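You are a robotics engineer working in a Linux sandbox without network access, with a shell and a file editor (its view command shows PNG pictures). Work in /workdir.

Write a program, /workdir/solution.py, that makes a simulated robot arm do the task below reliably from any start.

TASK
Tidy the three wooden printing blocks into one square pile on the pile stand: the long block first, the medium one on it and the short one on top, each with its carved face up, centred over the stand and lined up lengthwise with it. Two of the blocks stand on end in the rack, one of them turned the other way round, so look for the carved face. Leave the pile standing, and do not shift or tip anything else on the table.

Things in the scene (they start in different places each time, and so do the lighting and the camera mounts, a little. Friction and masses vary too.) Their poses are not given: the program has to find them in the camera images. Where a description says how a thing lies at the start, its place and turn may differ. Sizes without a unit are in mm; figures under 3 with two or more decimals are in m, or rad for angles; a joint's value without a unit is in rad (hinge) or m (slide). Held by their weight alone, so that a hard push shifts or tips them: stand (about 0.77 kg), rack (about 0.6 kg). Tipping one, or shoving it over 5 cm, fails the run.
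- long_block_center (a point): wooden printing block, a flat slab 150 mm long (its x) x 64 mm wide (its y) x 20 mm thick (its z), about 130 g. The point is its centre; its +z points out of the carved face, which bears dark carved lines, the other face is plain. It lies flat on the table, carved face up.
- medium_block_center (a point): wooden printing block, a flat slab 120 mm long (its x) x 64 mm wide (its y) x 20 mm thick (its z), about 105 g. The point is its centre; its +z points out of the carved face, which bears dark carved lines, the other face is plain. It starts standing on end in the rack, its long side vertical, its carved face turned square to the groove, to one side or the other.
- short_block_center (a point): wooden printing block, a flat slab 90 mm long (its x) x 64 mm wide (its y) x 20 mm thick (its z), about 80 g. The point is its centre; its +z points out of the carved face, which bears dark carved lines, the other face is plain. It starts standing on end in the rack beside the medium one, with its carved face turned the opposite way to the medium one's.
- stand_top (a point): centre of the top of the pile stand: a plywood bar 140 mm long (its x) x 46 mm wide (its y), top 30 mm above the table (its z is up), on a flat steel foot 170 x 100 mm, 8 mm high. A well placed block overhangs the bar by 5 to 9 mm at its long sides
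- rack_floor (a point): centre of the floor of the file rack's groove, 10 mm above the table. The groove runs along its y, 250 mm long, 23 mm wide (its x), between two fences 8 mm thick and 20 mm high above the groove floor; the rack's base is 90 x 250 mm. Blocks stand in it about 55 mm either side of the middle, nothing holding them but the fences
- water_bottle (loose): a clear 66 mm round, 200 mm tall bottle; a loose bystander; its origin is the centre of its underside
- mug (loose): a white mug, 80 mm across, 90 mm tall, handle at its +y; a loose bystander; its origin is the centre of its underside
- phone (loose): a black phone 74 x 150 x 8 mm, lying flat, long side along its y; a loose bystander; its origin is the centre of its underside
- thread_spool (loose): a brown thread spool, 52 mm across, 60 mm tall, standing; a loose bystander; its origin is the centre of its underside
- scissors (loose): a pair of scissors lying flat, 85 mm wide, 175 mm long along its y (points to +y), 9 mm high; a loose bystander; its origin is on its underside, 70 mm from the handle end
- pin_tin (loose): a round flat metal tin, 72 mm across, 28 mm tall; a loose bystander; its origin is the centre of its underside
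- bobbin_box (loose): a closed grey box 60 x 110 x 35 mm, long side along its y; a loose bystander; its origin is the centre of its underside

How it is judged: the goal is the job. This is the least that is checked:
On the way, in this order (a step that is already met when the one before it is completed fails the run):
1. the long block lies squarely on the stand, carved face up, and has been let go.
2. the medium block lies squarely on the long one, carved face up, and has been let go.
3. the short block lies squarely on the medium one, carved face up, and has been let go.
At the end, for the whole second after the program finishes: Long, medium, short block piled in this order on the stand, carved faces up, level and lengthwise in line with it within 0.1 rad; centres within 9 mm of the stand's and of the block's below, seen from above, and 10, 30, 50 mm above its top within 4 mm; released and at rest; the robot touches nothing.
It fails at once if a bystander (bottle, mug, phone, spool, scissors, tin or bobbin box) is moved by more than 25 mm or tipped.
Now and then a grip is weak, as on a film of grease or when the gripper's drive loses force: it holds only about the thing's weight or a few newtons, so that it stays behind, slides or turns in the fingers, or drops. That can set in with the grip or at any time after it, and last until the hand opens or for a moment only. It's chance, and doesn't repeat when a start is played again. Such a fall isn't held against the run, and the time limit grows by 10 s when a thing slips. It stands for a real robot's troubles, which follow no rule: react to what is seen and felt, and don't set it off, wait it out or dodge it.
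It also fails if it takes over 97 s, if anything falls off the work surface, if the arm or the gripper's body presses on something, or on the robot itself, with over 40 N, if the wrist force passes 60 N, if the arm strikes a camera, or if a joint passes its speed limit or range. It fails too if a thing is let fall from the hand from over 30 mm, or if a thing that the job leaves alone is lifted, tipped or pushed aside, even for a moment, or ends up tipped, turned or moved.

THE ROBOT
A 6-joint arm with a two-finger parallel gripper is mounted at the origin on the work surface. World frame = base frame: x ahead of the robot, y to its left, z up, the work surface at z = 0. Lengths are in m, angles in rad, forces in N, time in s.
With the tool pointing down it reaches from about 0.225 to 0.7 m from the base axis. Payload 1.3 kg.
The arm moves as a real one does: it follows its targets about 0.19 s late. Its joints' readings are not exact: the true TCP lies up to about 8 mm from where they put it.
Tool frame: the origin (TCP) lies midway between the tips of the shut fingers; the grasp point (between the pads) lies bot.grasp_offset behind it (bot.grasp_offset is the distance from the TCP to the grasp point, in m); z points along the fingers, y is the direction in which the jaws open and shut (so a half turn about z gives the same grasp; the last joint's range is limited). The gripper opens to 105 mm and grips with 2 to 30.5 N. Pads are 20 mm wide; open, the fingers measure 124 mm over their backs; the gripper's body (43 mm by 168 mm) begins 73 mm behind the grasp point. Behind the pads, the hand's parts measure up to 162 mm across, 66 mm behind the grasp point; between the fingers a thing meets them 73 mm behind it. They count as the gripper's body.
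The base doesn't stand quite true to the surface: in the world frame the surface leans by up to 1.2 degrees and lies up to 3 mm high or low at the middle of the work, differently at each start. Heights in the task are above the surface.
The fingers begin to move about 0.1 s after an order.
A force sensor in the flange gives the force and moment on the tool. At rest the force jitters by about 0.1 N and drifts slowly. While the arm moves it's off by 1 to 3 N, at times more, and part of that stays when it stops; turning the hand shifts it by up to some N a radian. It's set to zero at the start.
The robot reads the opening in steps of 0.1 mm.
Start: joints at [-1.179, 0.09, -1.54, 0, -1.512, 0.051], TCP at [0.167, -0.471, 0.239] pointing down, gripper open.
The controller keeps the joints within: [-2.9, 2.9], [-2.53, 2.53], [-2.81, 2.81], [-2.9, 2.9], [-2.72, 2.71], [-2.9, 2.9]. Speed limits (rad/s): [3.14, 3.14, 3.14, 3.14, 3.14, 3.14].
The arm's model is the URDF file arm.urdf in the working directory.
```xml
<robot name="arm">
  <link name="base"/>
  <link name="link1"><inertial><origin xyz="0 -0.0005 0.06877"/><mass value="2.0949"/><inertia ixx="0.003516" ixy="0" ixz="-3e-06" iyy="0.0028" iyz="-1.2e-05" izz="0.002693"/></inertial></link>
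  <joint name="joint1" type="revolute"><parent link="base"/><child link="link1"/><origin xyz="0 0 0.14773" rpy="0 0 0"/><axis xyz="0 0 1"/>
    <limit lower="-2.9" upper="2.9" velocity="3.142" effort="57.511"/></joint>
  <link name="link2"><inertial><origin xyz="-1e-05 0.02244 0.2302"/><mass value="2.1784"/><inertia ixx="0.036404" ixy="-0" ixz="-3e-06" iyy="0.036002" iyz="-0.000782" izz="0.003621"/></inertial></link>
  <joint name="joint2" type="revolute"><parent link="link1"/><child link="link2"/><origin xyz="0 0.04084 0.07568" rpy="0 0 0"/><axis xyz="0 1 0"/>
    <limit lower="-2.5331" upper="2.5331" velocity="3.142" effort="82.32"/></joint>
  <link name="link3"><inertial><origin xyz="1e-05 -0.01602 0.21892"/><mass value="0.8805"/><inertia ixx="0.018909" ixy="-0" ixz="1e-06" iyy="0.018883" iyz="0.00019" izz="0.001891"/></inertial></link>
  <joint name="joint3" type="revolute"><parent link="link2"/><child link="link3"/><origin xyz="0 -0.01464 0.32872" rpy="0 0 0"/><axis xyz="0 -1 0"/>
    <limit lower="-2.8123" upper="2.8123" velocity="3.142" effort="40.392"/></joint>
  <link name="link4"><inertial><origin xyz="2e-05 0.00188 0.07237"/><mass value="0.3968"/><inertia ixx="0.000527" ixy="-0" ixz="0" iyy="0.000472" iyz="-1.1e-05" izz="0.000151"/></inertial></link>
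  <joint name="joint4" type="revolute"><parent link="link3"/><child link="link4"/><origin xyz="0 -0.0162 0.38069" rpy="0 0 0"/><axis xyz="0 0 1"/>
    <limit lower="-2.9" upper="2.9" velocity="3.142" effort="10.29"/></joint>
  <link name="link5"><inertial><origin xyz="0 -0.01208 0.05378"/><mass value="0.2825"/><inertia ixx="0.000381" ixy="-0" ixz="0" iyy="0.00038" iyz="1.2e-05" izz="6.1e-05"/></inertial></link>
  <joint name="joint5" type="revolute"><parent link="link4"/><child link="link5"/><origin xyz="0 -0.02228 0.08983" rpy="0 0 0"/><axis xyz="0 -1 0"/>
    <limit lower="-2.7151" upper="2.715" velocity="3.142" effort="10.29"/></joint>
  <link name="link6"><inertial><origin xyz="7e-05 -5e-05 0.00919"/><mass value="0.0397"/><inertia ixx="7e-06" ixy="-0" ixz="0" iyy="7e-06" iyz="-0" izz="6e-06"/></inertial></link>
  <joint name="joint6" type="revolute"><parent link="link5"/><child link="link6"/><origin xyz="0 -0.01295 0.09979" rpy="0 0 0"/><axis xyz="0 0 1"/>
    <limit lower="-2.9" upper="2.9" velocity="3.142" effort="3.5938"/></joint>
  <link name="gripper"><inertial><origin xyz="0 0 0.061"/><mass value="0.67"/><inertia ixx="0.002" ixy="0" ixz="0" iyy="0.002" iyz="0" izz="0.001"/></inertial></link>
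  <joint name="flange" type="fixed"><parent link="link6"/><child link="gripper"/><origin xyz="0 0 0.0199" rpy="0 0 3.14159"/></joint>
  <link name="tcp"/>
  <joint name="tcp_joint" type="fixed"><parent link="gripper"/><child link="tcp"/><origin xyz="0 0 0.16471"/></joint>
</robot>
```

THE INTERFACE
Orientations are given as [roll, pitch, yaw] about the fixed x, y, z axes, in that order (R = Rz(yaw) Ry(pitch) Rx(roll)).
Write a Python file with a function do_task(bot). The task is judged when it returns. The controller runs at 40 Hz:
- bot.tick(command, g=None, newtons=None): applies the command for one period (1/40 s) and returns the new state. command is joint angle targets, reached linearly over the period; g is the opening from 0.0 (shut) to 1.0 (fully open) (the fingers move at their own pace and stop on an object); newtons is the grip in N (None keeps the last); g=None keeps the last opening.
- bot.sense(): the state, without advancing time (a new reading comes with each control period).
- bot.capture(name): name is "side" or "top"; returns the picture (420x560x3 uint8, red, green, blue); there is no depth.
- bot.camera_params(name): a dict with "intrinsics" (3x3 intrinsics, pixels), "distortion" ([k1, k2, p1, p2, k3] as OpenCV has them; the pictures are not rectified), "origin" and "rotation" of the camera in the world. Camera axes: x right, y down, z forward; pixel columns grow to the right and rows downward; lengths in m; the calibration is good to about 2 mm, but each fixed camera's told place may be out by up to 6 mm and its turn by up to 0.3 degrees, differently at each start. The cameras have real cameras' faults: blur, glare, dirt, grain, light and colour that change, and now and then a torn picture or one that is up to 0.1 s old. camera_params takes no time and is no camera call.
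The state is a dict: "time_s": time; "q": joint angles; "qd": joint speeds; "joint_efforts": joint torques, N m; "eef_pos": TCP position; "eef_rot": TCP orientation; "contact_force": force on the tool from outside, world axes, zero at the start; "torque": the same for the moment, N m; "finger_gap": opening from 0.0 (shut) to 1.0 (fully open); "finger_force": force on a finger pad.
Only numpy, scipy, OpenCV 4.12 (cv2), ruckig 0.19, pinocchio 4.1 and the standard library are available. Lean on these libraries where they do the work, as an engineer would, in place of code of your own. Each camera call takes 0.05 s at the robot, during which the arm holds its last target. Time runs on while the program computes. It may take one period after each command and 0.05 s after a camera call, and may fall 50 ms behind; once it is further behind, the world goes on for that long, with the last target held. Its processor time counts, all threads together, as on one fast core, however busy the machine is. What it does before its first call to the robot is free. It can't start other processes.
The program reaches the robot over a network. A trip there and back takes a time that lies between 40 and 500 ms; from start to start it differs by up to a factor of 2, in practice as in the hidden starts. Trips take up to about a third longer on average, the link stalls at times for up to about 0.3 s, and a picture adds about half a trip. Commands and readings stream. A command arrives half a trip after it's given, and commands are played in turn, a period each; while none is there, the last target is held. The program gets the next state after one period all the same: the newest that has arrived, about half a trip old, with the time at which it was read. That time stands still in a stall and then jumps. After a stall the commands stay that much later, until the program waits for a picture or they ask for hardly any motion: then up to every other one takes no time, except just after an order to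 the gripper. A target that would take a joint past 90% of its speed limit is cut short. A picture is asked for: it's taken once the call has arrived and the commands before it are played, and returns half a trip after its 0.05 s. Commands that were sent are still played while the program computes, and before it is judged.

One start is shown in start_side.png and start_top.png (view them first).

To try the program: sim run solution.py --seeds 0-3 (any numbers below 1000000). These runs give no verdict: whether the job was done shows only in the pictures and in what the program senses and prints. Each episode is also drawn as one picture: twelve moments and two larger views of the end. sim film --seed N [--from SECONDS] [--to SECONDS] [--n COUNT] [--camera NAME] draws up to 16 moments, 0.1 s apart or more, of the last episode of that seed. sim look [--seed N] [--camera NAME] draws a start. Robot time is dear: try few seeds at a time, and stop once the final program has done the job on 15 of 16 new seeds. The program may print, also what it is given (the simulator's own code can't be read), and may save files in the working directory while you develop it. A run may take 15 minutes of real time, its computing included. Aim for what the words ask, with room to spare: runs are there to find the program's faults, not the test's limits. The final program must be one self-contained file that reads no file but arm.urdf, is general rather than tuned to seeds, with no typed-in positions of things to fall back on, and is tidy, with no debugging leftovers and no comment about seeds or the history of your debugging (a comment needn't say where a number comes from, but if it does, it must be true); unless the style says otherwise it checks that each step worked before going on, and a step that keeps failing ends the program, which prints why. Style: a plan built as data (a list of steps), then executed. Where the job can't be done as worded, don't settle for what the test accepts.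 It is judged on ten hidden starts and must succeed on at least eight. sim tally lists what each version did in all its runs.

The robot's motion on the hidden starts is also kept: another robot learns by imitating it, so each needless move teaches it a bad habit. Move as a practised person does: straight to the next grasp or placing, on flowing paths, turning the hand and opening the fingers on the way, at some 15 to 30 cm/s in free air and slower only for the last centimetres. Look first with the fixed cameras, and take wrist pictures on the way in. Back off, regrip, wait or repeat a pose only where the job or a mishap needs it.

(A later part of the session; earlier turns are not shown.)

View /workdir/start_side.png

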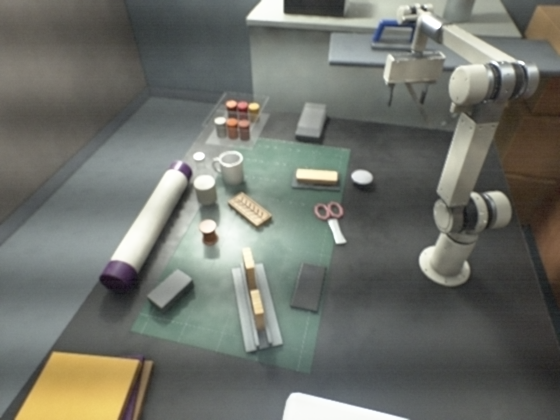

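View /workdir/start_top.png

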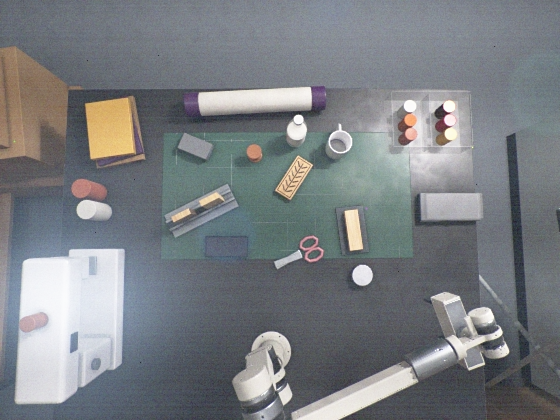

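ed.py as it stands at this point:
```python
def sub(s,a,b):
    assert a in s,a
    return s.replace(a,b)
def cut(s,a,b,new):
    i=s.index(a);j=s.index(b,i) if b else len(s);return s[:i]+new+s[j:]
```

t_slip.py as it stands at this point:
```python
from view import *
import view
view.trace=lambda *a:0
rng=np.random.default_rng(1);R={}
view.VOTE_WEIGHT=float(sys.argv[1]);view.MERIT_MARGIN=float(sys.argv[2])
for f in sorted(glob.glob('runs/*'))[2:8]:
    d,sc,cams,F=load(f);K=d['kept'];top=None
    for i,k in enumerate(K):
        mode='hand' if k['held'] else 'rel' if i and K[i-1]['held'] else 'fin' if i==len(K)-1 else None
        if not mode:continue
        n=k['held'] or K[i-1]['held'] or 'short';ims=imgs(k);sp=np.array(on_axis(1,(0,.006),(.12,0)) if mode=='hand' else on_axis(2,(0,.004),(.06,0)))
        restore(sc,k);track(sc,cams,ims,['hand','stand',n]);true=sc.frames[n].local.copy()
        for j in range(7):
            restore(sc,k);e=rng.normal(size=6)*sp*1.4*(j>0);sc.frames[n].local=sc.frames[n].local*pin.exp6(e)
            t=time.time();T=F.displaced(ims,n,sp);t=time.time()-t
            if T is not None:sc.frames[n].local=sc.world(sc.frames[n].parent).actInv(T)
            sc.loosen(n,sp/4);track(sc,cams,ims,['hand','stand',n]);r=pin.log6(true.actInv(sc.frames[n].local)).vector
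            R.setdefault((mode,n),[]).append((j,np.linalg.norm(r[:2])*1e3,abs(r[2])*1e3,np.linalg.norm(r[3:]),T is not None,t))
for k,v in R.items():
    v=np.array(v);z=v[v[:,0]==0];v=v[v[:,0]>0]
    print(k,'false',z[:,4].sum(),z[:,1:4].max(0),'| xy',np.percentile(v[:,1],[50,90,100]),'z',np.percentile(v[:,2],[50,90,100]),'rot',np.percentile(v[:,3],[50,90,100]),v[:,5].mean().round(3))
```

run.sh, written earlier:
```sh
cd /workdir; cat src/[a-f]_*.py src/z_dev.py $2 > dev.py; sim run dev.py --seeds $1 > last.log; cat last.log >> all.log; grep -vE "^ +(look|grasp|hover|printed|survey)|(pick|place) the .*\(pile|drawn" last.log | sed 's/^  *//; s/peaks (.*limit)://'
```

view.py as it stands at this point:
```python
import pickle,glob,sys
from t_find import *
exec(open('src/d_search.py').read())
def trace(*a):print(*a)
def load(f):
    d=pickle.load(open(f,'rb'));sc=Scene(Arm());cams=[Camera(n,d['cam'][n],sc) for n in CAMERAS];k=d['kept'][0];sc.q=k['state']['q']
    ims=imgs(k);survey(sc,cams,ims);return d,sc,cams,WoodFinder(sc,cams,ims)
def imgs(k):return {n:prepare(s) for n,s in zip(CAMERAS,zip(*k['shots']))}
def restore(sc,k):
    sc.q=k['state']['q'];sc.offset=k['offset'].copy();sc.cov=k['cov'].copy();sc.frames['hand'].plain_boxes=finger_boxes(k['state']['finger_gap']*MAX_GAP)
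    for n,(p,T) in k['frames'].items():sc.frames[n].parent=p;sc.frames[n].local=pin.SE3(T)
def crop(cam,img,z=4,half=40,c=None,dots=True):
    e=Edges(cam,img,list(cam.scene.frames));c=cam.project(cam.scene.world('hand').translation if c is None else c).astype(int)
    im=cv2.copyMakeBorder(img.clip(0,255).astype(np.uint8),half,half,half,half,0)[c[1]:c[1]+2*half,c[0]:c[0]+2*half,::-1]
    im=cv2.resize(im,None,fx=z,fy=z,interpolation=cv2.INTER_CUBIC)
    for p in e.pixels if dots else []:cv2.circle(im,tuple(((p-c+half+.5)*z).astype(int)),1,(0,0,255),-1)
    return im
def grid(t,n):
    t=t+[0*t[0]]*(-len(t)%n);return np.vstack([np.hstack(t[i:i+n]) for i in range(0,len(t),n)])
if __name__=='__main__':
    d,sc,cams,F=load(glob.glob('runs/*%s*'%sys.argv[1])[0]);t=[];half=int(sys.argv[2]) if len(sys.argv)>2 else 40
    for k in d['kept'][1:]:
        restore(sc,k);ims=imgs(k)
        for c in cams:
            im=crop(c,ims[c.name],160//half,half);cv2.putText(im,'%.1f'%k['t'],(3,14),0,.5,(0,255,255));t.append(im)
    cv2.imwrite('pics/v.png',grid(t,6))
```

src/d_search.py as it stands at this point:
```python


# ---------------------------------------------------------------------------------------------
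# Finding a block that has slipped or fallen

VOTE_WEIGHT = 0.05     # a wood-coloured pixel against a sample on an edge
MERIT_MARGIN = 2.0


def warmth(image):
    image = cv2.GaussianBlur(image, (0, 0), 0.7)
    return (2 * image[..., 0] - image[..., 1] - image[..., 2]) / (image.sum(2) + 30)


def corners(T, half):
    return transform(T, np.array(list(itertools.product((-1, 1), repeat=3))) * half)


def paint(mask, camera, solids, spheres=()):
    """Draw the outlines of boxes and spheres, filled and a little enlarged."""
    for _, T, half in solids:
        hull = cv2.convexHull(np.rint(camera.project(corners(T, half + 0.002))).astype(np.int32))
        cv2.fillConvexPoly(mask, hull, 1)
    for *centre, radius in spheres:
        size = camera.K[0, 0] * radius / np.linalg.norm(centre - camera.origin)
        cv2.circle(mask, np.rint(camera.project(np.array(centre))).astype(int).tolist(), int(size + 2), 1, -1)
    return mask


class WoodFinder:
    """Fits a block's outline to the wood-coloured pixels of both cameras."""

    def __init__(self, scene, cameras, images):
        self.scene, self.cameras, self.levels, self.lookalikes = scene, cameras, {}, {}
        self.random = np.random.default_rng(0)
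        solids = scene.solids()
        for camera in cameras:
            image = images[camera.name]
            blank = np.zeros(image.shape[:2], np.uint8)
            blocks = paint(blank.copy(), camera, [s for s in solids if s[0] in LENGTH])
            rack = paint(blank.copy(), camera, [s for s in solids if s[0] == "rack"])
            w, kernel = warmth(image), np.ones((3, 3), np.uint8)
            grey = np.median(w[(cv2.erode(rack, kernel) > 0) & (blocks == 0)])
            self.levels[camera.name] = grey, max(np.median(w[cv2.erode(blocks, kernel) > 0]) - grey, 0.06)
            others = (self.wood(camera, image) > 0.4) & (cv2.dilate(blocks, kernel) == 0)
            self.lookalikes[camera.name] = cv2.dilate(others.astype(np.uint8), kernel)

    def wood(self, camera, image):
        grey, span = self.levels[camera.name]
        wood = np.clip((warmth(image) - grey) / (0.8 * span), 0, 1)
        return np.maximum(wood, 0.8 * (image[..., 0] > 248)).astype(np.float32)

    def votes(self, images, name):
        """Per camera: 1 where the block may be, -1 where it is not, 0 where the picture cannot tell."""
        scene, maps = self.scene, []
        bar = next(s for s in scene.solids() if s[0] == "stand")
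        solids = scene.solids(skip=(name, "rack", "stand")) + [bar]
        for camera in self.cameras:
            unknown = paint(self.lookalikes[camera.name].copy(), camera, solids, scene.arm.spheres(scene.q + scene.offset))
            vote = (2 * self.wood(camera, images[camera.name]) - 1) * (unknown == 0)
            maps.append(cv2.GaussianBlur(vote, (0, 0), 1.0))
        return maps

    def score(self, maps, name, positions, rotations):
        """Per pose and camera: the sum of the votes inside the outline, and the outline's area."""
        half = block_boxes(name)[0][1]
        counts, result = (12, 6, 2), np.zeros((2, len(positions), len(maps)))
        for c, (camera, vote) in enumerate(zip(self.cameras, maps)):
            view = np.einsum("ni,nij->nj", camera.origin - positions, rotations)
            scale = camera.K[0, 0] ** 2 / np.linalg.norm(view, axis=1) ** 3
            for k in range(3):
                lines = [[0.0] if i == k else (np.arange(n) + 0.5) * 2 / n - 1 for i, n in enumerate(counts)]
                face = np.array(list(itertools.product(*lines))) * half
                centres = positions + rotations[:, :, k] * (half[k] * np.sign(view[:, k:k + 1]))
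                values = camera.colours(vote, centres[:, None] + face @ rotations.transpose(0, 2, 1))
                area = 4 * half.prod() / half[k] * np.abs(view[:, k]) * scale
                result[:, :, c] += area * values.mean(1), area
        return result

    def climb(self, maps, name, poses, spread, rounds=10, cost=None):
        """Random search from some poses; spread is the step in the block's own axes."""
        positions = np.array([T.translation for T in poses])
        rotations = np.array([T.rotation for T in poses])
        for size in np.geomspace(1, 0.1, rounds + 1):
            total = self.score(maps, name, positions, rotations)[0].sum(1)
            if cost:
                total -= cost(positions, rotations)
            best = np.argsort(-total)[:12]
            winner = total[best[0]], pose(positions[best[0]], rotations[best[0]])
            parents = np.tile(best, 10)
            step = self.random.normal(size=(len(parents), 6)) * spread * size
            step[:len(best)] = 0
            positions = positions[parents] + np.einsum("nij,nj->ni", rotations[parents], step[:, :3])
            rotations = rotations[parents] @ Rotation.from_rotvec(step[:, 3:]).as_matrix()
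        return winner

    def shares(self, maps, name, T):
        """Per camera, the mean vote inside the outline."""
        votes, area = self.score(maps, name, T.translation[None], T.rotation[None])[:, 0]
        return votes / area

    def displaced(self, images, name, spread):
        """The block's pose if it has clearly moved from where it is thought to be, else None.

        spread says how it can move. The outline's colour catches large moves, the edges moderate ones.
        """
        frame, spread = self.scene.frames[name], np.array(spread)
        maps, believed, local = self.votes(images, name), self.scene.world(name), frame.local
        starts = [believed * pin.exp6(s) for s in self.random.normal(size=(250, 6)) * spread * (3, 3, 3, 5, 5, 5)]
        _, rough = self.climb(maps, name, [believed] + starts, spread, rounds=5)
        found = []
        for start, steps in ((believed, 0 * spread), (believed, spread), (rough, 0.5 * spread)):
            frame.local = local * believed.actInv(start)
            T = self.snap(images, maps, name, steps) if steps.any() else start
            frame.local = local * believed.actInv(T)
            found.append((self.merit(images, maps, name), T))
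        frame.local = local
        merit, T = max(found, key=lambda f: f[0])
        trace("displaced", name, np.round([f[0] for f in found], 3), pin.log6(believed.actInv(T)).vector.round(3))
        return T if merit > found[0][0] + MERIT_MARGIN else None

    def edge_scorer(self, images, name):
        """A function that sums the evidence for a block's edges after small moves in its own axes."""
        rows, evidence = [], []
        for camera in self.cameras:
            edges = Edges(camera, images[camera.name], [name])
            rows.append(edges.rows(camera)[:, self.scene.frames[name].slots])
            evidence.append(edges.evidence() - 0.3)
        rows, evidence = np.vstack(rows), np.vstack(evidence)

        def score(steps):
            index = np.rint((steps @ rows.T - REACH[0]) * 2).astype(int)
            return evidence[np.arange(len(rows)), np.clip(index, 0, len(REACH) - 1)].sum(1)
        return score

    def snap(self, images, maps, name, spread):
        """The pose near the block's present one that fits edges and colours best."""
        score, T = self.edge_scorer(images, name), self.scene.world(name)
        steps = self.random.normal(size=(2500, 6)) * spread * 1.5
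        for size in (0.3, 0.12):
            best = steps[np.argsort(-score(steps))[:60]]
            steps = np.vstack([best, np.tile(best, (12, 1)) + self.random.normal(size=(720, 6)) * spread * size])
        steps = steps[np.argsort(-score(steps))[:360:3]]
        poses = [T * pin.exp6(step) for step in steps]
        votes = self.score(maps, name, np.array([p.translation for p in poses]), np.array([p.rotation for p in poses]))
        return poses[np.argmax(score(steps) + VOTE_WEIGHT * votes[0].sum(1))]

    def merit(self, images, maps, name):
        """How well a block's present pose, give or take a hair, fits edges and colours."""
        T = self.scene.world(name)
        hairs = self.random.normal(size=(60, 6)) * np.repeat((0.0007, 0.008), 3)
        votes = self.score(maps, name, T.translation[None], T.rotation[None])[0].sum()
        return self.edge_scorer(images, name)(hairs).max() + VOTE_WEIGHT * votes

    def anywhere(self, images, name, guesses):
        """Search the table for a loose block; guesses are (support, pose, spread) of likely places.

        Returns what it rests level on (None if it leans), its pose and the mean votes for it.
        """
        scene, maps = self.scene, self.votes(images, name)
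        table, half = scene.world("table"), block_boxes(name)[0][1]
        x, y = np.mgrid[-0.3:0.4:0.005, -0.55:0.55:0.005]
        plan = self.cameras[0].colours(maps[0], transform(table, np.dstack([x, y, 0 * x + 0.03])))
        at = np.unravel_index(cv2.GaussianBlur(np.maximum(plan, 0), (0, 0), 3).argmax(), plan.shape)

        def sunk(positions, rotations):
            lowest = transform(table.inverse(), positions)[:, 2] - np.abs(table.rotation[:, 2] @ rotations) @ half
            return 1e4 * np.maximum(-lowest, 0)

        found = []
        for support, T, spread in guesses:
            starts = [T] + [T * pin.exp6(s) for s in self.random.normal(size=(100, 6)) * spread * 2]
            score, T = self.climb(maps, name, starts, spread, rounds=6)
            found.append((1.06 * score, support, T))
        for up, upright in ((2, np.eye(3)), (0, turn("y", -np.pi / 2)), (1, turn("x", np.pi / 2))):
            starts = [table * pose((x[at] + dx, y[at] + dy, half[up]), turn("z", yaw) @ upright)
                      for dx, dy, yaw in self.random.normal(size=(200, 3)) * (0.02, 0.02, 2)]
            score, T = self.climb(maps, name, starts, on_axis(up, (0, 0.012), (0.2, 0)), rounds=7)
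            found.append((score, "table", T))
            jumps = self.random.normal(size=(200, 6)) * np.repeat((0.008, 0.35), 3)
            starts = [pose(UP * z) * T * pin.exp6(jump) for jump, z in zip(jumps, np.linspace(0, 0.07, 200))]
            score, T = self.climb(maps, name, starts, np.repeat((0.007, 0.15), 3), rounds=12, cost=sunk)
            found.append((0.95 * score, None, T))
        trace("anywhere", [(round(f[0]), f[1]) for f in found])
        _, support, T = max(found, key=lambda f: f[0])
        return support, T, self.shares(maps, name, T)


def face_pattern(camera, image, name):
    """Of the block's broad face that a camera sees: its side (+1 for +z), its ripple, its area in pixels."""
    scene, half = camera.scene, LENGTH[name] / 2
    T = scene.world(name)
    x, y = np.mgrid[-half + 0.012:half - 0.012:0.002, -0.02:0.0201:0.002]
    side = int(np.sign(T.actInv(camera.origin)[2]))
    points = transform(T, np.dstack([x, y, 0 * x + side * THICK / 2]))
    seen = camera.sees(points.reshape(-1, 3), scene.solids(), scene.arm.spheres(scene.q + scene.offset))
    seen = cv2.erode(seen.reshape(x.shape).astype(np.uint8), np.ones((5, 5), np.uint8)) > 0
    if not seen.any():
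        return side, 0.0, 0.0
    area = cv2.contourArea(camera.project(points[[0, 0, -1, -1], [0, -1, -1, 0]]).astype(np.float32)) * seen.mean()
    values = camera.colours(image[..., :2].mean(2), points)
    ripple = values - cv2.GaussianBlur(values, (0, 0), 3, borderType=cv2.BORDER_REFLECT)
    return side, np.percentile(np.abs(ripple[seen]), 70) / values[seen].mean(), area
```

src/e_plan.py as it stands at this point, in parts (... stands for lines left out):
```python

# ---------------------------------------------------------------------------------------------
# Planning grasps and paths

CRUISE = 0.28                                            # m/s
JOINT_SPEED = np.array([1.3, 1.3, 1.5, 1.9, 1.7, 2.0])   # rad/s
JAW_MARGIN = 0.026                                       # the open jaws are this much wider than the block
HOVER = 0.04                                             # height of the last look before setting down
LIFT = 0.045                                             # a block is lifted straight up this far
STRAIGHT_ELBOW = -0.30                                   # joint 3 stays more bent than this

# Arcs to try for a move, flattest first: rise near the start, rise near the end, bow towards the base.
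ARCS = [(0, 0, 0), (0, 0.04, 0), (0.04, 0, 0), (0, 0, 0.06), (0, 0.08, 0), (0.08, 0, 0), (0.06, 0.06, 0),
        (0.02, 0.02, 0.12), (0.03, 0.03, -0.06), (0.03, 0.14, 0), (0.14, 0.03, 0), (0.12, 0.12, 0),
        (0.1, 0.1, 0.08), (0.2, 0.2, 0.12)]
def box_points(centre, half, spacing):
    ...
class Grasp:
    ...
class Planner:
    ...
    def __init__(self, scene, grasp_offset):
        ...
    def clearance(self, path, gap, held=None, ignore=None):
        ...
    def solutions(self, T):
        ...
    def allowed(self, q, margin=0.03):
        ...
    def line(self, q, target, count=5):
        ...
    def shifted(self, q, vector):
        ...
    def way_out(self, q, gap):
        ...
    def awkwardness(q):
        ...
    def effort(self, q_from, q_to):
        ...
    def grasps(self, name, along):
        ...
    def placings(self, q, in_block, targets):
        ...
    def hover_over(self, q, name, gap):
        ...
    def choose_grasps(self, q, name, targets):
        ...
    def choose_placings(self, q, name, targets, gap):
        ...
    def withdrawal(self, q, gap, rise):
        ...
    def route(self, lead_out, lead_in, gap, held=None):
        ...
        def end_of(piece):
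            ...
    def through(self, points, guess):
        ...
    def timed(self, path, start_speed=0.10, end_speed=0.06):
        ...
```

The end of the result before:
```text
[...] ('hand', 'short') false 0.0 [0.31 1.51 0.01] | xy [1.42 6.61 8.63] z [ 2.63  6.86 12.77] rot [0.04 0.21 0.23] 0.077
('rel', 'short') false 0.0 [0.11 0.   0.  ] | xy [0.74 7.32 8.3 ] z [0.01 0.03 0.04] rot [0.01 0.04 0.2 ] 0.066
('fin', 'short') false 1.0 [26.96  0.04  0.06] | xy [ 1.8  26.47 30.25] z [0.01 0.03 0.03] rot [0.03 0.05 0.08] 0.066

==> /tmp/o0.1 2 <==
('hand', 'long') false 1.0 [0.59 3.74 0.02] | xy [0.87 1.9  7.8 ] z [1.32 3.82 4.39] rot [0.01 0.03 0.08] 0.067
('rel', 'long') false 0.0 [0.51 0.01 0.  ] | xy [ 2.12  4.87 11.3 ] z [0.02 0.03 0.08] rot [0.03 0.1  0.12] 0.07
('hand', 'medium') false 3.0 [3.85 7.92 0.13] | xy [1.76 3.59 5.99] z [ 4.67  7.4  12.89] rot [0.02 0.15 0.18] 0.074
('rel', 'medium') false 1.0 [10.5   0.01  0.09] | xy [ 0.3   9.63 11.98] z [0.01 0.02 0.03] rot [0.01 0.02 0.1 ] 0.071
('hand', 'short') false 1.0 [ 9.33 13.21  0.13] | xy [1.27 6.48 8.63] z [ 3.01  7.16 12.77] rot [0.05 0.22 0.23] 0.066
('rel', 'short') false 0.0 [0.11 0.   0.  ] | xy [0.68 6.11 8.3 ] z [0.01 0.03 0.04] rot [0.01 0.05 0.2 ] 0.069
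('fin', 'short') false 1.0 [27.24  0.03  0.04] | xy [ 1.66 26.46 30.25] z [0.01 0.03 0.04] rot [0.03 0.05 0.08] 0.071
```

```bash
cd /workdir; export OMP_NUM_THREADS=1; python3 - <<'E'
from ed import *
s=open('src/d_search.py').read()
s=sub(s,"        return np.maximum(wood, 0.8 * (image[..., 0] > 248)).astype(np.float32)","""        # Blur spreads the colour of bright wood about a pixel into darker surroundings.
        wood = cv2.erode(wood.astype(np.float32), cv2.getStructuringElement(cv2.MORPH_CROSS, (3, 3)))
        return np.maximum(wood, 0.8 * (image[..., 0] > 248)).astype(np.float32)""")
s=sub(s,"cv2.dilate(others.astype(np.uint8), kernel)","cv2.dilate(others.astype(np.uint8), kernel, iterations=2)")
open('src/d_search.py','w').write(s)
E
rm /tmp/o0*; for a in "0.05 3" "0.1 3" "0.2 5"; do (python3 t_slip.py $a > "/tmp/o$a") & done; wait; tail -n 9 /tmp/o0*
cat > t_votes.py <<'E'
from view import *
t=[]
for f in sorted(glob.glob('runs/*'))[2:8]:
    d,sc,cams,F=load(f)
    for k in [k for k in d['kept'] if k['held']]:
        restore(sc,k);ims=imgs(k);track(sc,cams,ims,['hand','stand',k['held']]);m=F.votes(ims,k['held'])
        t+=[crop(cams[1],ims['side']),crop(cams[1],np.dstack([m[1]*127+128]*3))]
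cv2.imwrite('pics/v.png',grid(t,6))
E
python3 t_votes.py
```

View /workdir/pics/v.png

```text
==> /tmp/o0.05 3 <==
('hand', 'long') false 0.0 [0.8  0.91 0.02] | xy [0.8  3.88 7.8 ] z [ 1.48  5.45 11.19] rot [0.02 0.11 0.23] 0.063
('rel', 'long') false 0.0 [0.51 0.01 0.  ] | xy [ 2.52  6.4  19.97] z [0.02 0.07 0.11] rot [0.03 0.11 0.15] 0.062
('hand', 'medium') false 2.0 [2.68 4.78 0.07] | xy [2.   4.46 6.85] z [ 4.53  7.3  12.89] rot [0.04 0.16 0.2 ] 0.067
('rel', 'medium') false 1.0 [11.19  0.03  0.  ] | xy [ 0.27  6.59 11.98] z [0.01 0.03 0.04] rot [0.01 0.02 0.1 ] 0.068
('hand', 'short') false 0.0 [0.31 1.51 0.01] | xy [ 1.68  7.27 12.66] z [ 2.81  8.4  19.06] rot [0.05 0.2  0.34] 0.068
('rel', 'short') false 0.0 [0.11 0.   0.  ] | xy [0.74 7.18 8.16] z [0.01 0.03 0.05] rot [0.01 0.11 0.2 ] 0.068
('fin', 'short') false 0.0 [0.26 0.01 0.  ] | xy [ 1.96 24.34 32.48] z [0.01 0.03 0.05] rot [0.03 0.06 0.14] 0.072

==> /tmp/o0.1 3 <==
('hand', 'long') false 0.0 [0.8  0.91 0.02] | xy [0.52 2.48 7.8 ] z [ 1.33  3.86 11.19] rot [0.01 0.08 0.19] 0.069
('rel', 'long') false 0.0 [0.51 0.01 0.  ] | xy [ 2.05  6.23 11.3 ] z [0.02 0.05 0.1 ] rot [0.03 0.11 0.15] 0.071
('hand', 'medium') false 1.0 [0.53 4.7  0.02] | xy [2.03 3.92 6.85] z [ 4.5   7.33 12.89] rot [0.04 0.15 0.18] 0.077
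('rel', 'medium') false 1.0 [11.19  0.03  0.  ] | xy [ 0.29  4.07 11.27] z [0.01 0.02 0.04] rot [0.01 0.03 0.15] 0.075
('hand', 'short') false 0.0 [0.31 1.51 0.01] | xy [ 1.6   7.27 12.66] z [ 2.74  7.99 19.06] rot [0.05 0.18 0.34] 0.077
('rel', 'short') false 0.0 [0.11 0.   0.  ] | xy [0.67 5.07 7.71] z [0.01 0.03 0.04] rot [0.01 0.1  0.2 ] 0.075
('fin', 'short') false 0.0 [0.26 0.01 0.  ] | xy [ 2.48 25.26 32.48] z [0.01 0.02 0.03] rot [0.02 0.06 0.08] 0.068

==> /tmp/o0.2 5 <==
('hand', 'long') false 0.0 [0.8  0.91 0.02] | xy [0.37 2.42 7.8 ] z [ 1.4   6.03 11.19] rot [0.01 0.11 0.19] 0.064
('rel', 'long') false 0.0 [0.51 0.01 0.  ] | xy [ 2.33  6.84 11.3 ] z [0.02 0.04 0.1 ] rot [0.03 0.12 0.15] 0.067
('hand', 'medium') false 0.0 [0.64 0.88 0.02] | xy [2.08 4.11 6.85] z [4.31 7.61 8.21] rot [0.03 0.17 0.2 ] 0.068
('rel', 'medium') false 0.0 [0.13 0.01 0.  ] | xy [ 0.37  8.6  11.27] z [0.01 0.03 0.04] rot [0.01 0.03 0.15] 0.07
('hand', 'short') false 0.0 [0.31 1.51 0.01] | xy [ 1.44  7.27 12.66] z [ 2.62  7.49 19.06] rot [0.05 0.17 0.3 ] 0.064
('rel', 'short') false 0.0 [0.11 0.   0.  ] | xy [0.67 5.62 7.72] z [0.01 0.03 0.05] rot [0.02 0.08 0.2 ] 0.066
('fin', 'short') false 0.0 [0.26 0.01 0.  ] | xy [ 2.5  24.9  32.48] z [0.01 0.02 0.03] rot [0.02 0.06 0.08] 0.066
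```

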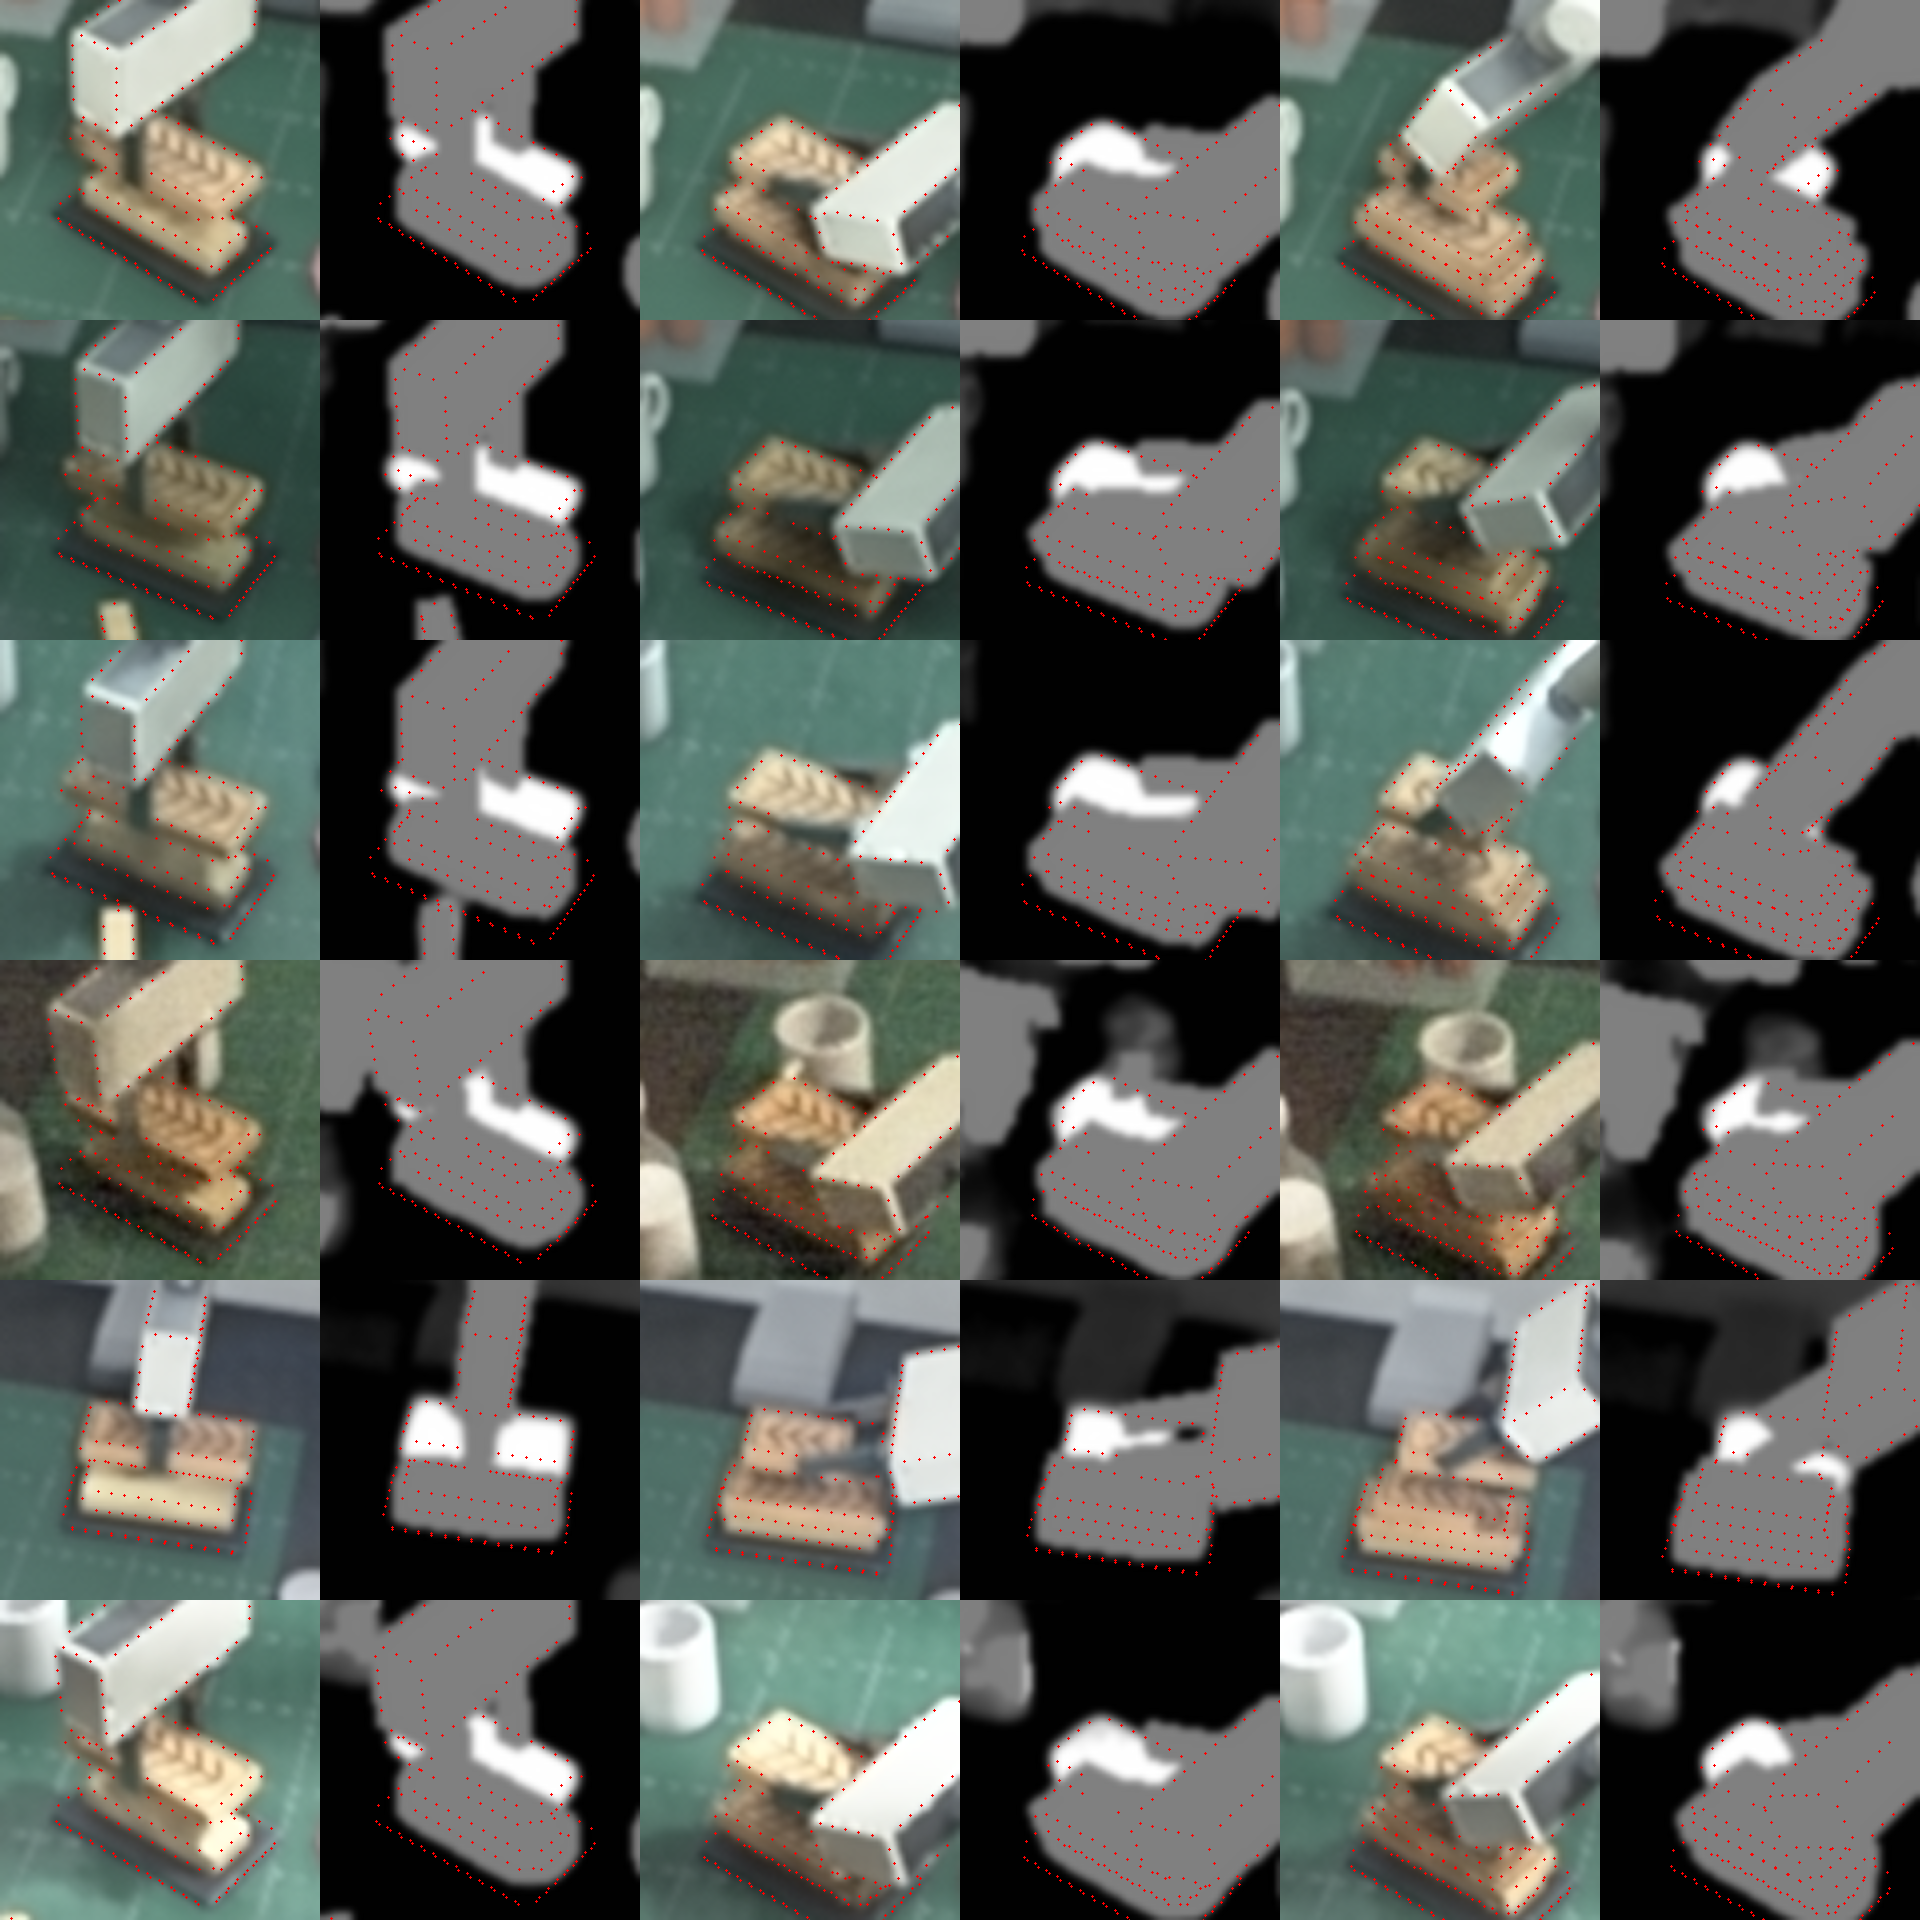

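```bash
cd /workdir; export OMP_NUM_THREADS=1; python3 - <<'E'
from ed import *
s=open('src/d_search.py').read()
s=s.replace("VOTE_WEIGHT = 0.05 ","VOTE_WEIGHT = 0.2  ").replace("MERIT_MARGIN = 2.0","MERIT_MARGIN = 5.0     # a new pose must fit this much better than the believed one")
s=cut(s,"        bar = next(","    def score",'''        bar = next(s for s in scene.solids() if s[0] == "stand")
        body, *fingers = [s for s in scene.solids() if s[0] == "hand"]
        solids = scene.solids(skip=(name, "hand", "rack", "stand")) + [bar, body]
        for camera in self.cameras:
            vote = 2 * self.wood(camera, images[camera.name]) - 1
            # The fingers are dark, so wood seen at their place counts; the far one cannot hide a held block.
            fingers.sort(key=lambda s: np.linalg.norm(s[1].translation - camera.origin))
            hiding = fingers[:1] if scene.frames[name].parent == "hand" else fingers
            vote[(paint(np.zeros(vote.shape, np.uint8), camera, hiding) > 0) & (vote < 0)] = 0
            vote[paint(self.lookalikes[camera.name].copy(), camera, solids, scene.arm.spheres(scene.q + scene.offset)) > 0] = 0
            maps.append(cv2.GaussianBlur(vote, (0, 0), 1.0))
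        return maps

''')
s=sub(s,"camera.colours(image[..., :2].mean(2), points)","camera.colours(image.mean(2), points)")
s=sub(s,"    ripple = values - cv2.GaussianBlur(values, (0, 0), 3","    if values[seen].mean() > 245:\n        return side, 0.0, 0.0\n    ripple = values - cv2.GaussianBlur(values, (0, 0), 3")
open('src/d_search.py','w').write(s)
s=open('src/e_plan.py').read()
s=s.replace("HOVER = 0.04 ","HOVER = 0.05 ")
open('src/e_plan.py','w').write(s)
E
python3 t_slip.py 0.2 5
cat > fault.py <<'E'
import random
random.seed(time.time_ns());FB=random.choice(FBLOCKS);FT=random.randint(*FRANGE);CNT=[0]
def fault(spy,g,n):
    j=JOB[0]
    if j is not None and (j.held==FB or 0<CNT[0]-FT<10):
        CNT[0]+=1
        if CNT[0]==FT:print('INJECT drop',FB,FT,j.scene.world(FB).translation.round(3),j.scene.world(FB).rotation[2].round(2))
        if 0<=CNT[0]-FT<8:return .68,n
    return g,n
E
(echo "FBLOCKS=['medium','short'];FRANGE=(30,100)"; cat fault.py) > f1.py; sed -i 's/(look|grasp/(look|grip|moved|landed|put|grasp/' run.sh; sh run.sh 2,3,5,6 f1.py
```

```text
('hand', 'long') false 0.0 [0.8  0.91 0.02] | xy [0.56 1.87 2.49] z [ 1.77 18.89 22.8 ] rot [0.01 0.4  0.59] 0.061
('rel', 'long') false 0.0 [0.51 0.01 0.  ] | xy [ 2.42  6.84 11.3 ] z [0.02 0.04 0.1 ] rot [0.03 0.14 0.17] 0.059
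('hand', 'medium') false 3.0 [ 5.53 12.1   0.16] | xy [2.78 4.9  5.99] z [ 5.1   9.34 15.07] rot [0.04 0.14 0.3 ] 0.06
('rel', 'medium') false 0.0 [0.13 0.01 0.  ] | xy [ 0.37  6.69 11.27] z [0.01 0.03 0.04] rot [0.01 0.03 0.15] 0.062
('hand', 'short') false 1.0 [ 9.67 15.26  0.02] | xy [1.82 8.2  9.66] z [ 3.07 13.31 15.3 ] rot [0.06 0.17 0.2 ] 0.061
('rel', 'short') false 0.0 [0.11 0.   0.  ] | xy [0.74 6.76 7.76] z [0.01 0.03 0.05] rot [0.02 0.08 0.2 ] 0.061
('fin', 'short') false 0.0 [0.26 0.01 0.  ] | xy [ 2.06 24.9  32.48] z [0.01 0.02 0.03] rot [0.02 0.06 0.08] 0.062
seed 2: ran (62.03 s, 3.73 s of it while the program computed)
 {'wrist_N': 8.17, 'joint_speed': 0.64}
[  5.2 s] the block has left the fingers
[  5.2 s] recover
there medium [0.34 0.39] 0.6888888888888889
there short [0.26 0.75] 0.6595744680851063
anywhere [(-152, 'stand'), (-43, 'table'), (0, None), (-14, 'table'), (0, None), (-34, 'table'), (0, None)]
found long None [0.01  0.027 0.06 ] [-0.72  0.09  0.68] [0. 0.]
there medium [0.36 0.38] 0.7111111111111111
there short [0.26 0.74] 0.723404255319149
anywhere [(-152, 'stand'), (1023, 'table'), (971, None), (384, 'table'), (594, None), (570, 'table'), (958, None)]
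found long table [ 0.55  -0.384  0.009] [-0.01 -0.02  1.  ] [0.86 0.83]
face top 1 0.19036606 0.18867546 377.7679826733656
now long [ 0.55  -0.384  0.009] [-0.   -0.01  1.  ]
displaced long [97.765 98.274 98.653] [ 0.    -0.     0.004  0.     0.001 -0.   ]
face top 1 0.18879154 0.18867546 169.74010588698798
there long [-0.    0.08] 0.5283018867924528
displaced medium [11.635 28.856 31.409] [-0.     0.    -0.036 -0.     0.832  0.   ]
[ 20.9 s] the medium block has shifted in the fingers
displaced medium [-21.619 -21.851  51.233] [-0.016  0.     0.029 -0.    -0.877  0.   ]
[ 23.0 s] the medium block has shifted in the fingers
displaced medium [15.255 36.298 36.139] [ 0.014 -0.     0.008  0.    -0.352  0.   ]
[ 24.7 s] the medium block has shifted in the fingers
[ 24.7 s] the way down is out of reach
[ 24.7 s] recover
there long [-0.01  0.04] 0.7142857142857143
there short [0.24 0.78] 0.6595744680851063
displaced medium [28.551 58.04  54.729] [ 0.006 -0.    -0.009  0.     0.365  0.   ]
[ 27.4 s] the medium block has shifted in the fingers
displaced medium [19.184 35.237 37.037] [-0.003  0.     0.016  0.    -0.414  0.   ]
[ 29.7 s] the medium block has shifted in the fingers
displaced medium [26.399 55.628 52.063] [ 0.003 -0.    -0.012  0.     0.419  0.   ]
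[ 32.1 s] the medium block has shifted in the fingers
[ 32.1 s] the way down is out of reach
[ 32.1 s] recover
there long [-0.    0.14] 0.6707317073170732
there short [0.29 0.78] 0.6041666666666666
displaced medium [ 7.611 10.518 32.204] [-0.001  0.    -0.031 -0.     0.72   0.   ]
[ 34.7 s] the medium block has shifted in the fingers
displaced medium [-14.465 -13.613  51.326] [-0.025  0.     0.018 -0.    -0.884  0.   ]
[ 36.7 s] the medium block has shifted in the fingers
displaced medium [25.36  48.685 50.717] [ 0.029 -0.     0.011  0.    -0.279  0.   ]
[ 39.0 s] the medium block has shifted in the fingers
[ 39.0 s] the way down is out of reach
[ 39.0 s] recover
there long [-0.01  0.07] 0.7358490566037735
there short [0.28 0.78] 0.5833333333333334
displaced medium [34.611 61.031 57.011] [ 0.006 -0.    -0.009  0.     0.358  0.   ]
[ 41.7 s] the medium block has shifted in the fingers
displaced medium [12.77  25.504 36.893] [-0.004  0.    -0.03  -0.     0.753  0.   ]
[ 44.0 s] the medium block has shifted in the fingers
displaced medium [-4.144 -1.45  54.313] [-0.02   0.     0.02  -0.    -0.803  0.   ]
[ 46.0 s] the medium block has shifted in the fingers
there medium [0.01 0.02] 0.7083333333333334
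INJECT drop short 77 [ 0.538 -0.037  0.135] [ 0.07 -0.05  1.  ]
[ 53.8 s] the block has left the fingers
[ 53.8 s] recover
there long [-0.  0.] 0.4166666666666667
there medium [0.   0.08] 0.603448275862069
anywhere [(48, 'stand'), (-517, 'rack'), (2, 'table'), (44, None), (45, 'table'), (43, None), (3, 'table'), (43, None)]
found short stand [ 0.533 -0.061  0.08 ] [-0.01 -0.    1.  ] [0.   0.08]
face top 1 0.17258985 0.18867546 111.45586364550722
now short [ 0.529 -0.058  0.08 ] [-0.01 -0.    1.  ]
displaced short [79.498 87.223 86.908] [-0.009 -0.     0.003  0.    -0.05  -0.   ]
face top 1 0.17443164 0.18867546 246.05502300173976
there short [0.   0.16] 0.6274509803921569
[ 59.1 s] finish
final long [-0.0034 -0.0007  0.0399] -0.027
final medium [-0.0052 -0.0007  0.0599] 0.014
final short [-0.002   0.001   0.0801] 0.001
there long [-0.01  0.01] 0.48214285714285715
there medium [-0.    0.01] 0.543859649122807
there short [0.   0.16] 0.5964912280701754
[ 60.5 s] the pile is complete
/workdir/runs/r_219322695.pkl
seed 3: ran (32.82 s, 2.16 s of it while the program computed)
 {'wrist_N': 26.68, 'joint_speed': 0.55}
displaced long [103.866 104.412 103.589] [-0.     0.    -0.    -0.     0.007 -0.   ]
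face top 1 0.12352399 0.187502 11.37627254419968
there long [0.   0.07] 0.86
displaced medium [92.118 90.855 91.987] [-0.  0.  0. -0.  0.  0.]
face top 1 0.16416356 0.187502 348.4729554282967
there medium [0.   0.13] 0.7910447761194029
INJECT drop short 76 [ 0.568 -0.058  0.137] [0.09 0.32 0.94]
[ 23.0 s] the block has left the fingers
[ 23.0 s] recover
there long [-0.    0.02] 0.8214285714285714
there medium [0.   0.17] 0.6923076923076923
anywhere [(269, 'stand'), (-549, 'rack'), (146, 'table'), (245, None), (201, 'table'), (235, None), (190, 'table'), (236, None)]
found short stand [ 0.562 -0.135  0.082] [ 0.01 -0.01  1.  ] [0.28 0.22]
face top 1 0.18074715 0.187502 106.26307780190686
now short [ 0.564 -0.134  0.082] [ 0.01 -0.01  1.  ]
[ 25.1 s] the hand ran into something
[ 25.1 s] recover
there long [-0.    0.01] 0.8225806451612904
there medium [-0.    0.02] 0.6949152542372882
there short [ 0.23 -0.01] 0.52
[ 26.0 s] the hand ran into something
[ 26.0 s] recover
there long [-0.    0.01] 0.8484848484848485
there medium [0.   0.02] 0.6779661016949152
there short [0.21 0.01] 0.5625
[ 28.0 s] the hand ran into something
[ 28.0 s] recover
there long [0.   0.01] 0.8
there medium [0.   0.01] 0.6610169491525424
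there short [0.21 0.03] 0.38
[ 29.0 s] the hand ran into something
[ 29.0 s] recover
there long [0.   0.01] 0.8444444444444444
there medium [0.   0.01] 0.6610169491525424
there short [0.21 0.06] 0.5490196078431373
[ 31.0 s] the hand ran into something
[ 31.0 s] recover
there long [0.   0.01] 0.8055555555555556
there medium [0.   0.01] 0.6379310344827587
there short [0.16 0.05] 0.46
[ 31.3 s] stopped: the short block is still not in place after 6 picks
/workdir/runs/r_219287269.pkl
seed 5: ran (35.59 s, 1.7 s of it while the program computed)
 {'wrist_N': 5.23, 'joint_speed': 0.54}
displaced long [107.103 106.7   107.374] [ 0.003  0.     0.004 -0.     0.03   0.   ]
face top 1 0.0 0.14311735 0.0
there long [-0.    0.12] 0.575
displaced medium [90.996 91.618 91.953] [ 0.004 -0.     0.001 -0.    -0.009  0.   ]
face top 1 0.14977993 0.14311735 354.30228113150224
there medium [-0.    0.12] 0.7936507936507936
INJECT drop short 78 [ 0.524 -0.082  0.13 ] [0.52 0.63 0.58]
[ 26.0 s] the block has left the fingers
[ 26.0 s] recover
there long [-0.01  0.  ] 0.8095238095238095
there medium [-0.    0.08] 0.6896551724137931
anywhere [(18, 'stand'), (-605, 'rack'), (757, 'table'), (723, None), (460, 'table'), (542, None), (548, 'table'), (653, None)]
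found short table [ 0.494 -0.236  0.007] [0.01 0.01 1.  ] [0.84 0.87]
face top 1 0.14510041 0.14311735 205.3427359429188
now short [ 0.494 -0.235  0.007] [0.01 0.01 1.  ]
displaced short [68.13  68.623 68.735] [-0.001 -0.     0.002 -0.    -0.054  0.   ]
face top 1 0.0 0.14311735 0.0
there short [-0.    0.09] 0.68
[ 32.7 s] finish
final long [-0.0009  0.0032  0.0402] -0.021
final medium [-0.001  -0.0006  0.06  ] 0.019
final short [-0.0001  0.0012  0.08  ] 0.001
there long [-0.01  0.01] 0.8888888888888888
there medium [-0.    0.01] 0.7021276595744681
there short [-0.    0.21] 0.8461538461538461
[ 34.1 s] the pile is complete
/workdir/runs/r_219289226.pkl
seed 6: ran (43.7 s, 4.4 s of it while the program computed)
 {'wrist_N': 4.77, 'joint_speed': 0.53}
displaced long [86.399 86.504 86.499] [ 0.001  0.     0.001 -0.    -0.008  0.   ]
face top 1 0.0 0.17612505 0.0
there long [-0.    0.06] 0.9130434782608695
INJECT drop medium 32 [0.564 0.17  0.125] [ 1.   -0.03  0.08]
[ 13.2 s] the block has left the fingers
[ 13.2 s] recover
there long [0.   0.01] 0.8703703703703703
there short [0.4 0.8] 0.9318181818181818
anywhere [(-2, 'stand'), (-451, 'rack'), (762, 'table'), (737, None), (154, 'table'), (682, None), (726, 'table'), (689, None)]
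found medium table [0.457 0.069 0.012] [-0.01  0.    1.  ] [0.12 0.8 ]
there long [-0.    0.07] 0.7560975609756098
there short [0.44 0.8 ] 0.9090909090909091
anywhere [(-77, 'stand'), (-445, 'rack'), (1164, 'table'), (1130, None), (272, 'table'), (656, None), (901, 'table'), (1089, None)]
found medium table [0.457 0.071 0.013] [-0.01  0.    1.  ] [0.79 0.77]
face top 1 0.16715324 0.17612505 307.579760821769
now medium [0.456 0.073 0.013] [-0.01  0.    1.  ]
displaced medium [59.007 59.479 59.083] [ 0.001  0.    -0.001  0.     0.02  -0.   ]
face top 1 0.18300167 0.17612505 135.91835190917482
there medium [-0.    0.03] 0.7555555555555555
displaced short [67.639 68.764 67.753] [-0.     0.    -0.001  0.    -0.11  -0.   ]
face top 1 0.0 0.17612505 0.0
there short [-0.   0.1] 0.6153846153846154
[ 30.7 s] finish
final long [-0.0016 -0.001   0.0399] 0.014
final medium [-0.0013  0.0017  0.06  ] 0.005
final short [-0.002   0.0016  0.0801] 0.007
there long [-0.  0.] 0.3157894736842105
[ 32.2 s] the long block does not lie as it should
[ 32.2 s] recover
there long [-0.  0.] 0.39473684210526316
there medium [-0.    0.01] 0.48148148148148145
there short [-0.    0.02] 0.696969696969697
[ 32.6 s] finish
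final long [-0.0024 -0.0014  0.0399] 0.012
final medium [-0.0011  0.0018  0.06  ] 0.001
final short [-0.0021 -0.0002  0.08  ] -0.006
there long [-0. -0.] 0.2894736842105263
[ 33.0 s] the long block does not lie as it should
[ 33.0 s] recover
there long [-0.  0.] 0.3157894736842105
there medium [-0.    0.01] 0.6296296296296297
there short [-0.    0.03] 0.6666666666666666
anywhere [(-23, 'stand'), (-651, 'table'), (-87, None), (-229, 'table'), (-77, None), (-228, 'table'), (-73, None)]
found long stand [ 0.492 -0.046  0.083] [0.02 0.   1.  ] [-0.   -0.02]
there medium [-0.01  0.05] 0.7755102040816326
there short [ 0.   -0.02] 0.7719298245614035
anywhere [(-137, 'stand'), (-862, 'table'), (-180, None), (-420, 'table'), (-231, None), (-390, 'table'), (-175, None)]
found long stand [ 0.5   -0.079  0.082] [0.02 0.   1.  ] [-0.01 -0.12]
[ 36.2 s] the long block cannot be found
[ 36.2 s] recover
there medium [-0.01  0.06] 0.8666666666666667
there short [-0.   -0.03] 0.8070175438596491
anywhere [(-126, 'stand'), (-1110, 'table'), (-300, None), (-413, 'table'), (-247, None), (-560, 'table'), (-256, None)]
found long stand [ 0.5   -0.08   0.082] [0.02 0.   1.  ] [-0.02 -0.11]
there medium [-0.02  0.05] 0.7333333333333333
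there short [ 0.   -0.03] 0.7368421052631579
anywhere [(-119, 'stand'), (-6, 'table'), (6, None), (-76, 'table'), (0, None), (2, 'table'), (5, None)]
found long None [ 0.505 -0.083  0.033] [ 0.04 -0.5   0.86] [0. 0.]
[ 37.7 s] the long block cannot be found
[ 37.7 s] recover
there medium [-0.02  0.05] 0.7555555555555555
there short [-0.   -0.03] 0.6842105263157895
anywhere [(-127, 'stand'), (-464, 'table'), (-60, None), (-60, 'table'), (-30, None), (-86, 'table'), (-48, None)]
found long None [0.349 0.546 0.097] [ 0.88 -0.47  0.03] [-0.34 -0.  ]
there medium [-0.02  0.06] 0.8
there short [ 0.   -0.03] 0.7719298245614035
anywhere [(-127, 'stand'), (-6, 'table'), (2, None), (-56, 'table'), (-2, None), (2, 'table'), (3, None)]
found long None [ 0.502 -0.078  0.037] [ 0.01  0.99 -0.17] [-0.    0.01]
[ 39.1 s] the long block cannot be found
[ 39.1 s] recover
there medium [-0.02  0.06] 0.8
there short [ 0.   -0.03] 0.7192982456140351
anywhere [(-129, 'stand'), (-1007, 'table'), (-270, None), (-413, 'table'), (-262, None), (-558, 'table'), (-282, None)]
found long stand [ 0.5   -0.08   0.083] [0.02 0.01 1.  ] [-0.02 -0.11]
there medium [-0.01  0.06] 0.8222222222222222
there short [-0.   -0.03] 0.7192982456140351
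anywhere [(-125, 'stand'), (-917, 'table'), (-288, None), (-425, 'table'), (-257, None), (-548, 'table'), (-329, None)]
found long stand [ 0.5   -0.081  0.083] [0.02 0.01 1.  ] [-0.01 -0.11]
[ 40.6 s] the long block cannot be found
[ 40.6 s] recover
there medium [-0.03  0.06] 0.7111111111111111
there short [ 0.   -0.03] 0.7192982456140351
anywhere [(-120, 'stand'), (-1057, 'table'), (-185, None), (-409, 'table'), (-253, None), (-528, 'table'), (-308, None)]
found long stand [ 0.501 -0.079  0.083] [0.02 0.01 1.  ] [-0.01 -0.11]
there medium [-0.02  0.06] 0.7111111111111111
there short [-0.   -0.03] 0.6666666666666666
anywhere [(-120, 'stand'), (-953, 'table'), (-309, None), (-438, 'table'), (-259, None), (-583, 'table'), (-295, None)]
found long stand [ 0.5   -0.08   0.083] [0.02 0.01 1.  ] [-0.01 -0.11]
[ 42.1 s] the long block cannot be found
[ 42.1 s] stopped: too many mishaps, the last being that the long block cannot be found
/workdir/runs/r_219300499.pkl
4 run
```

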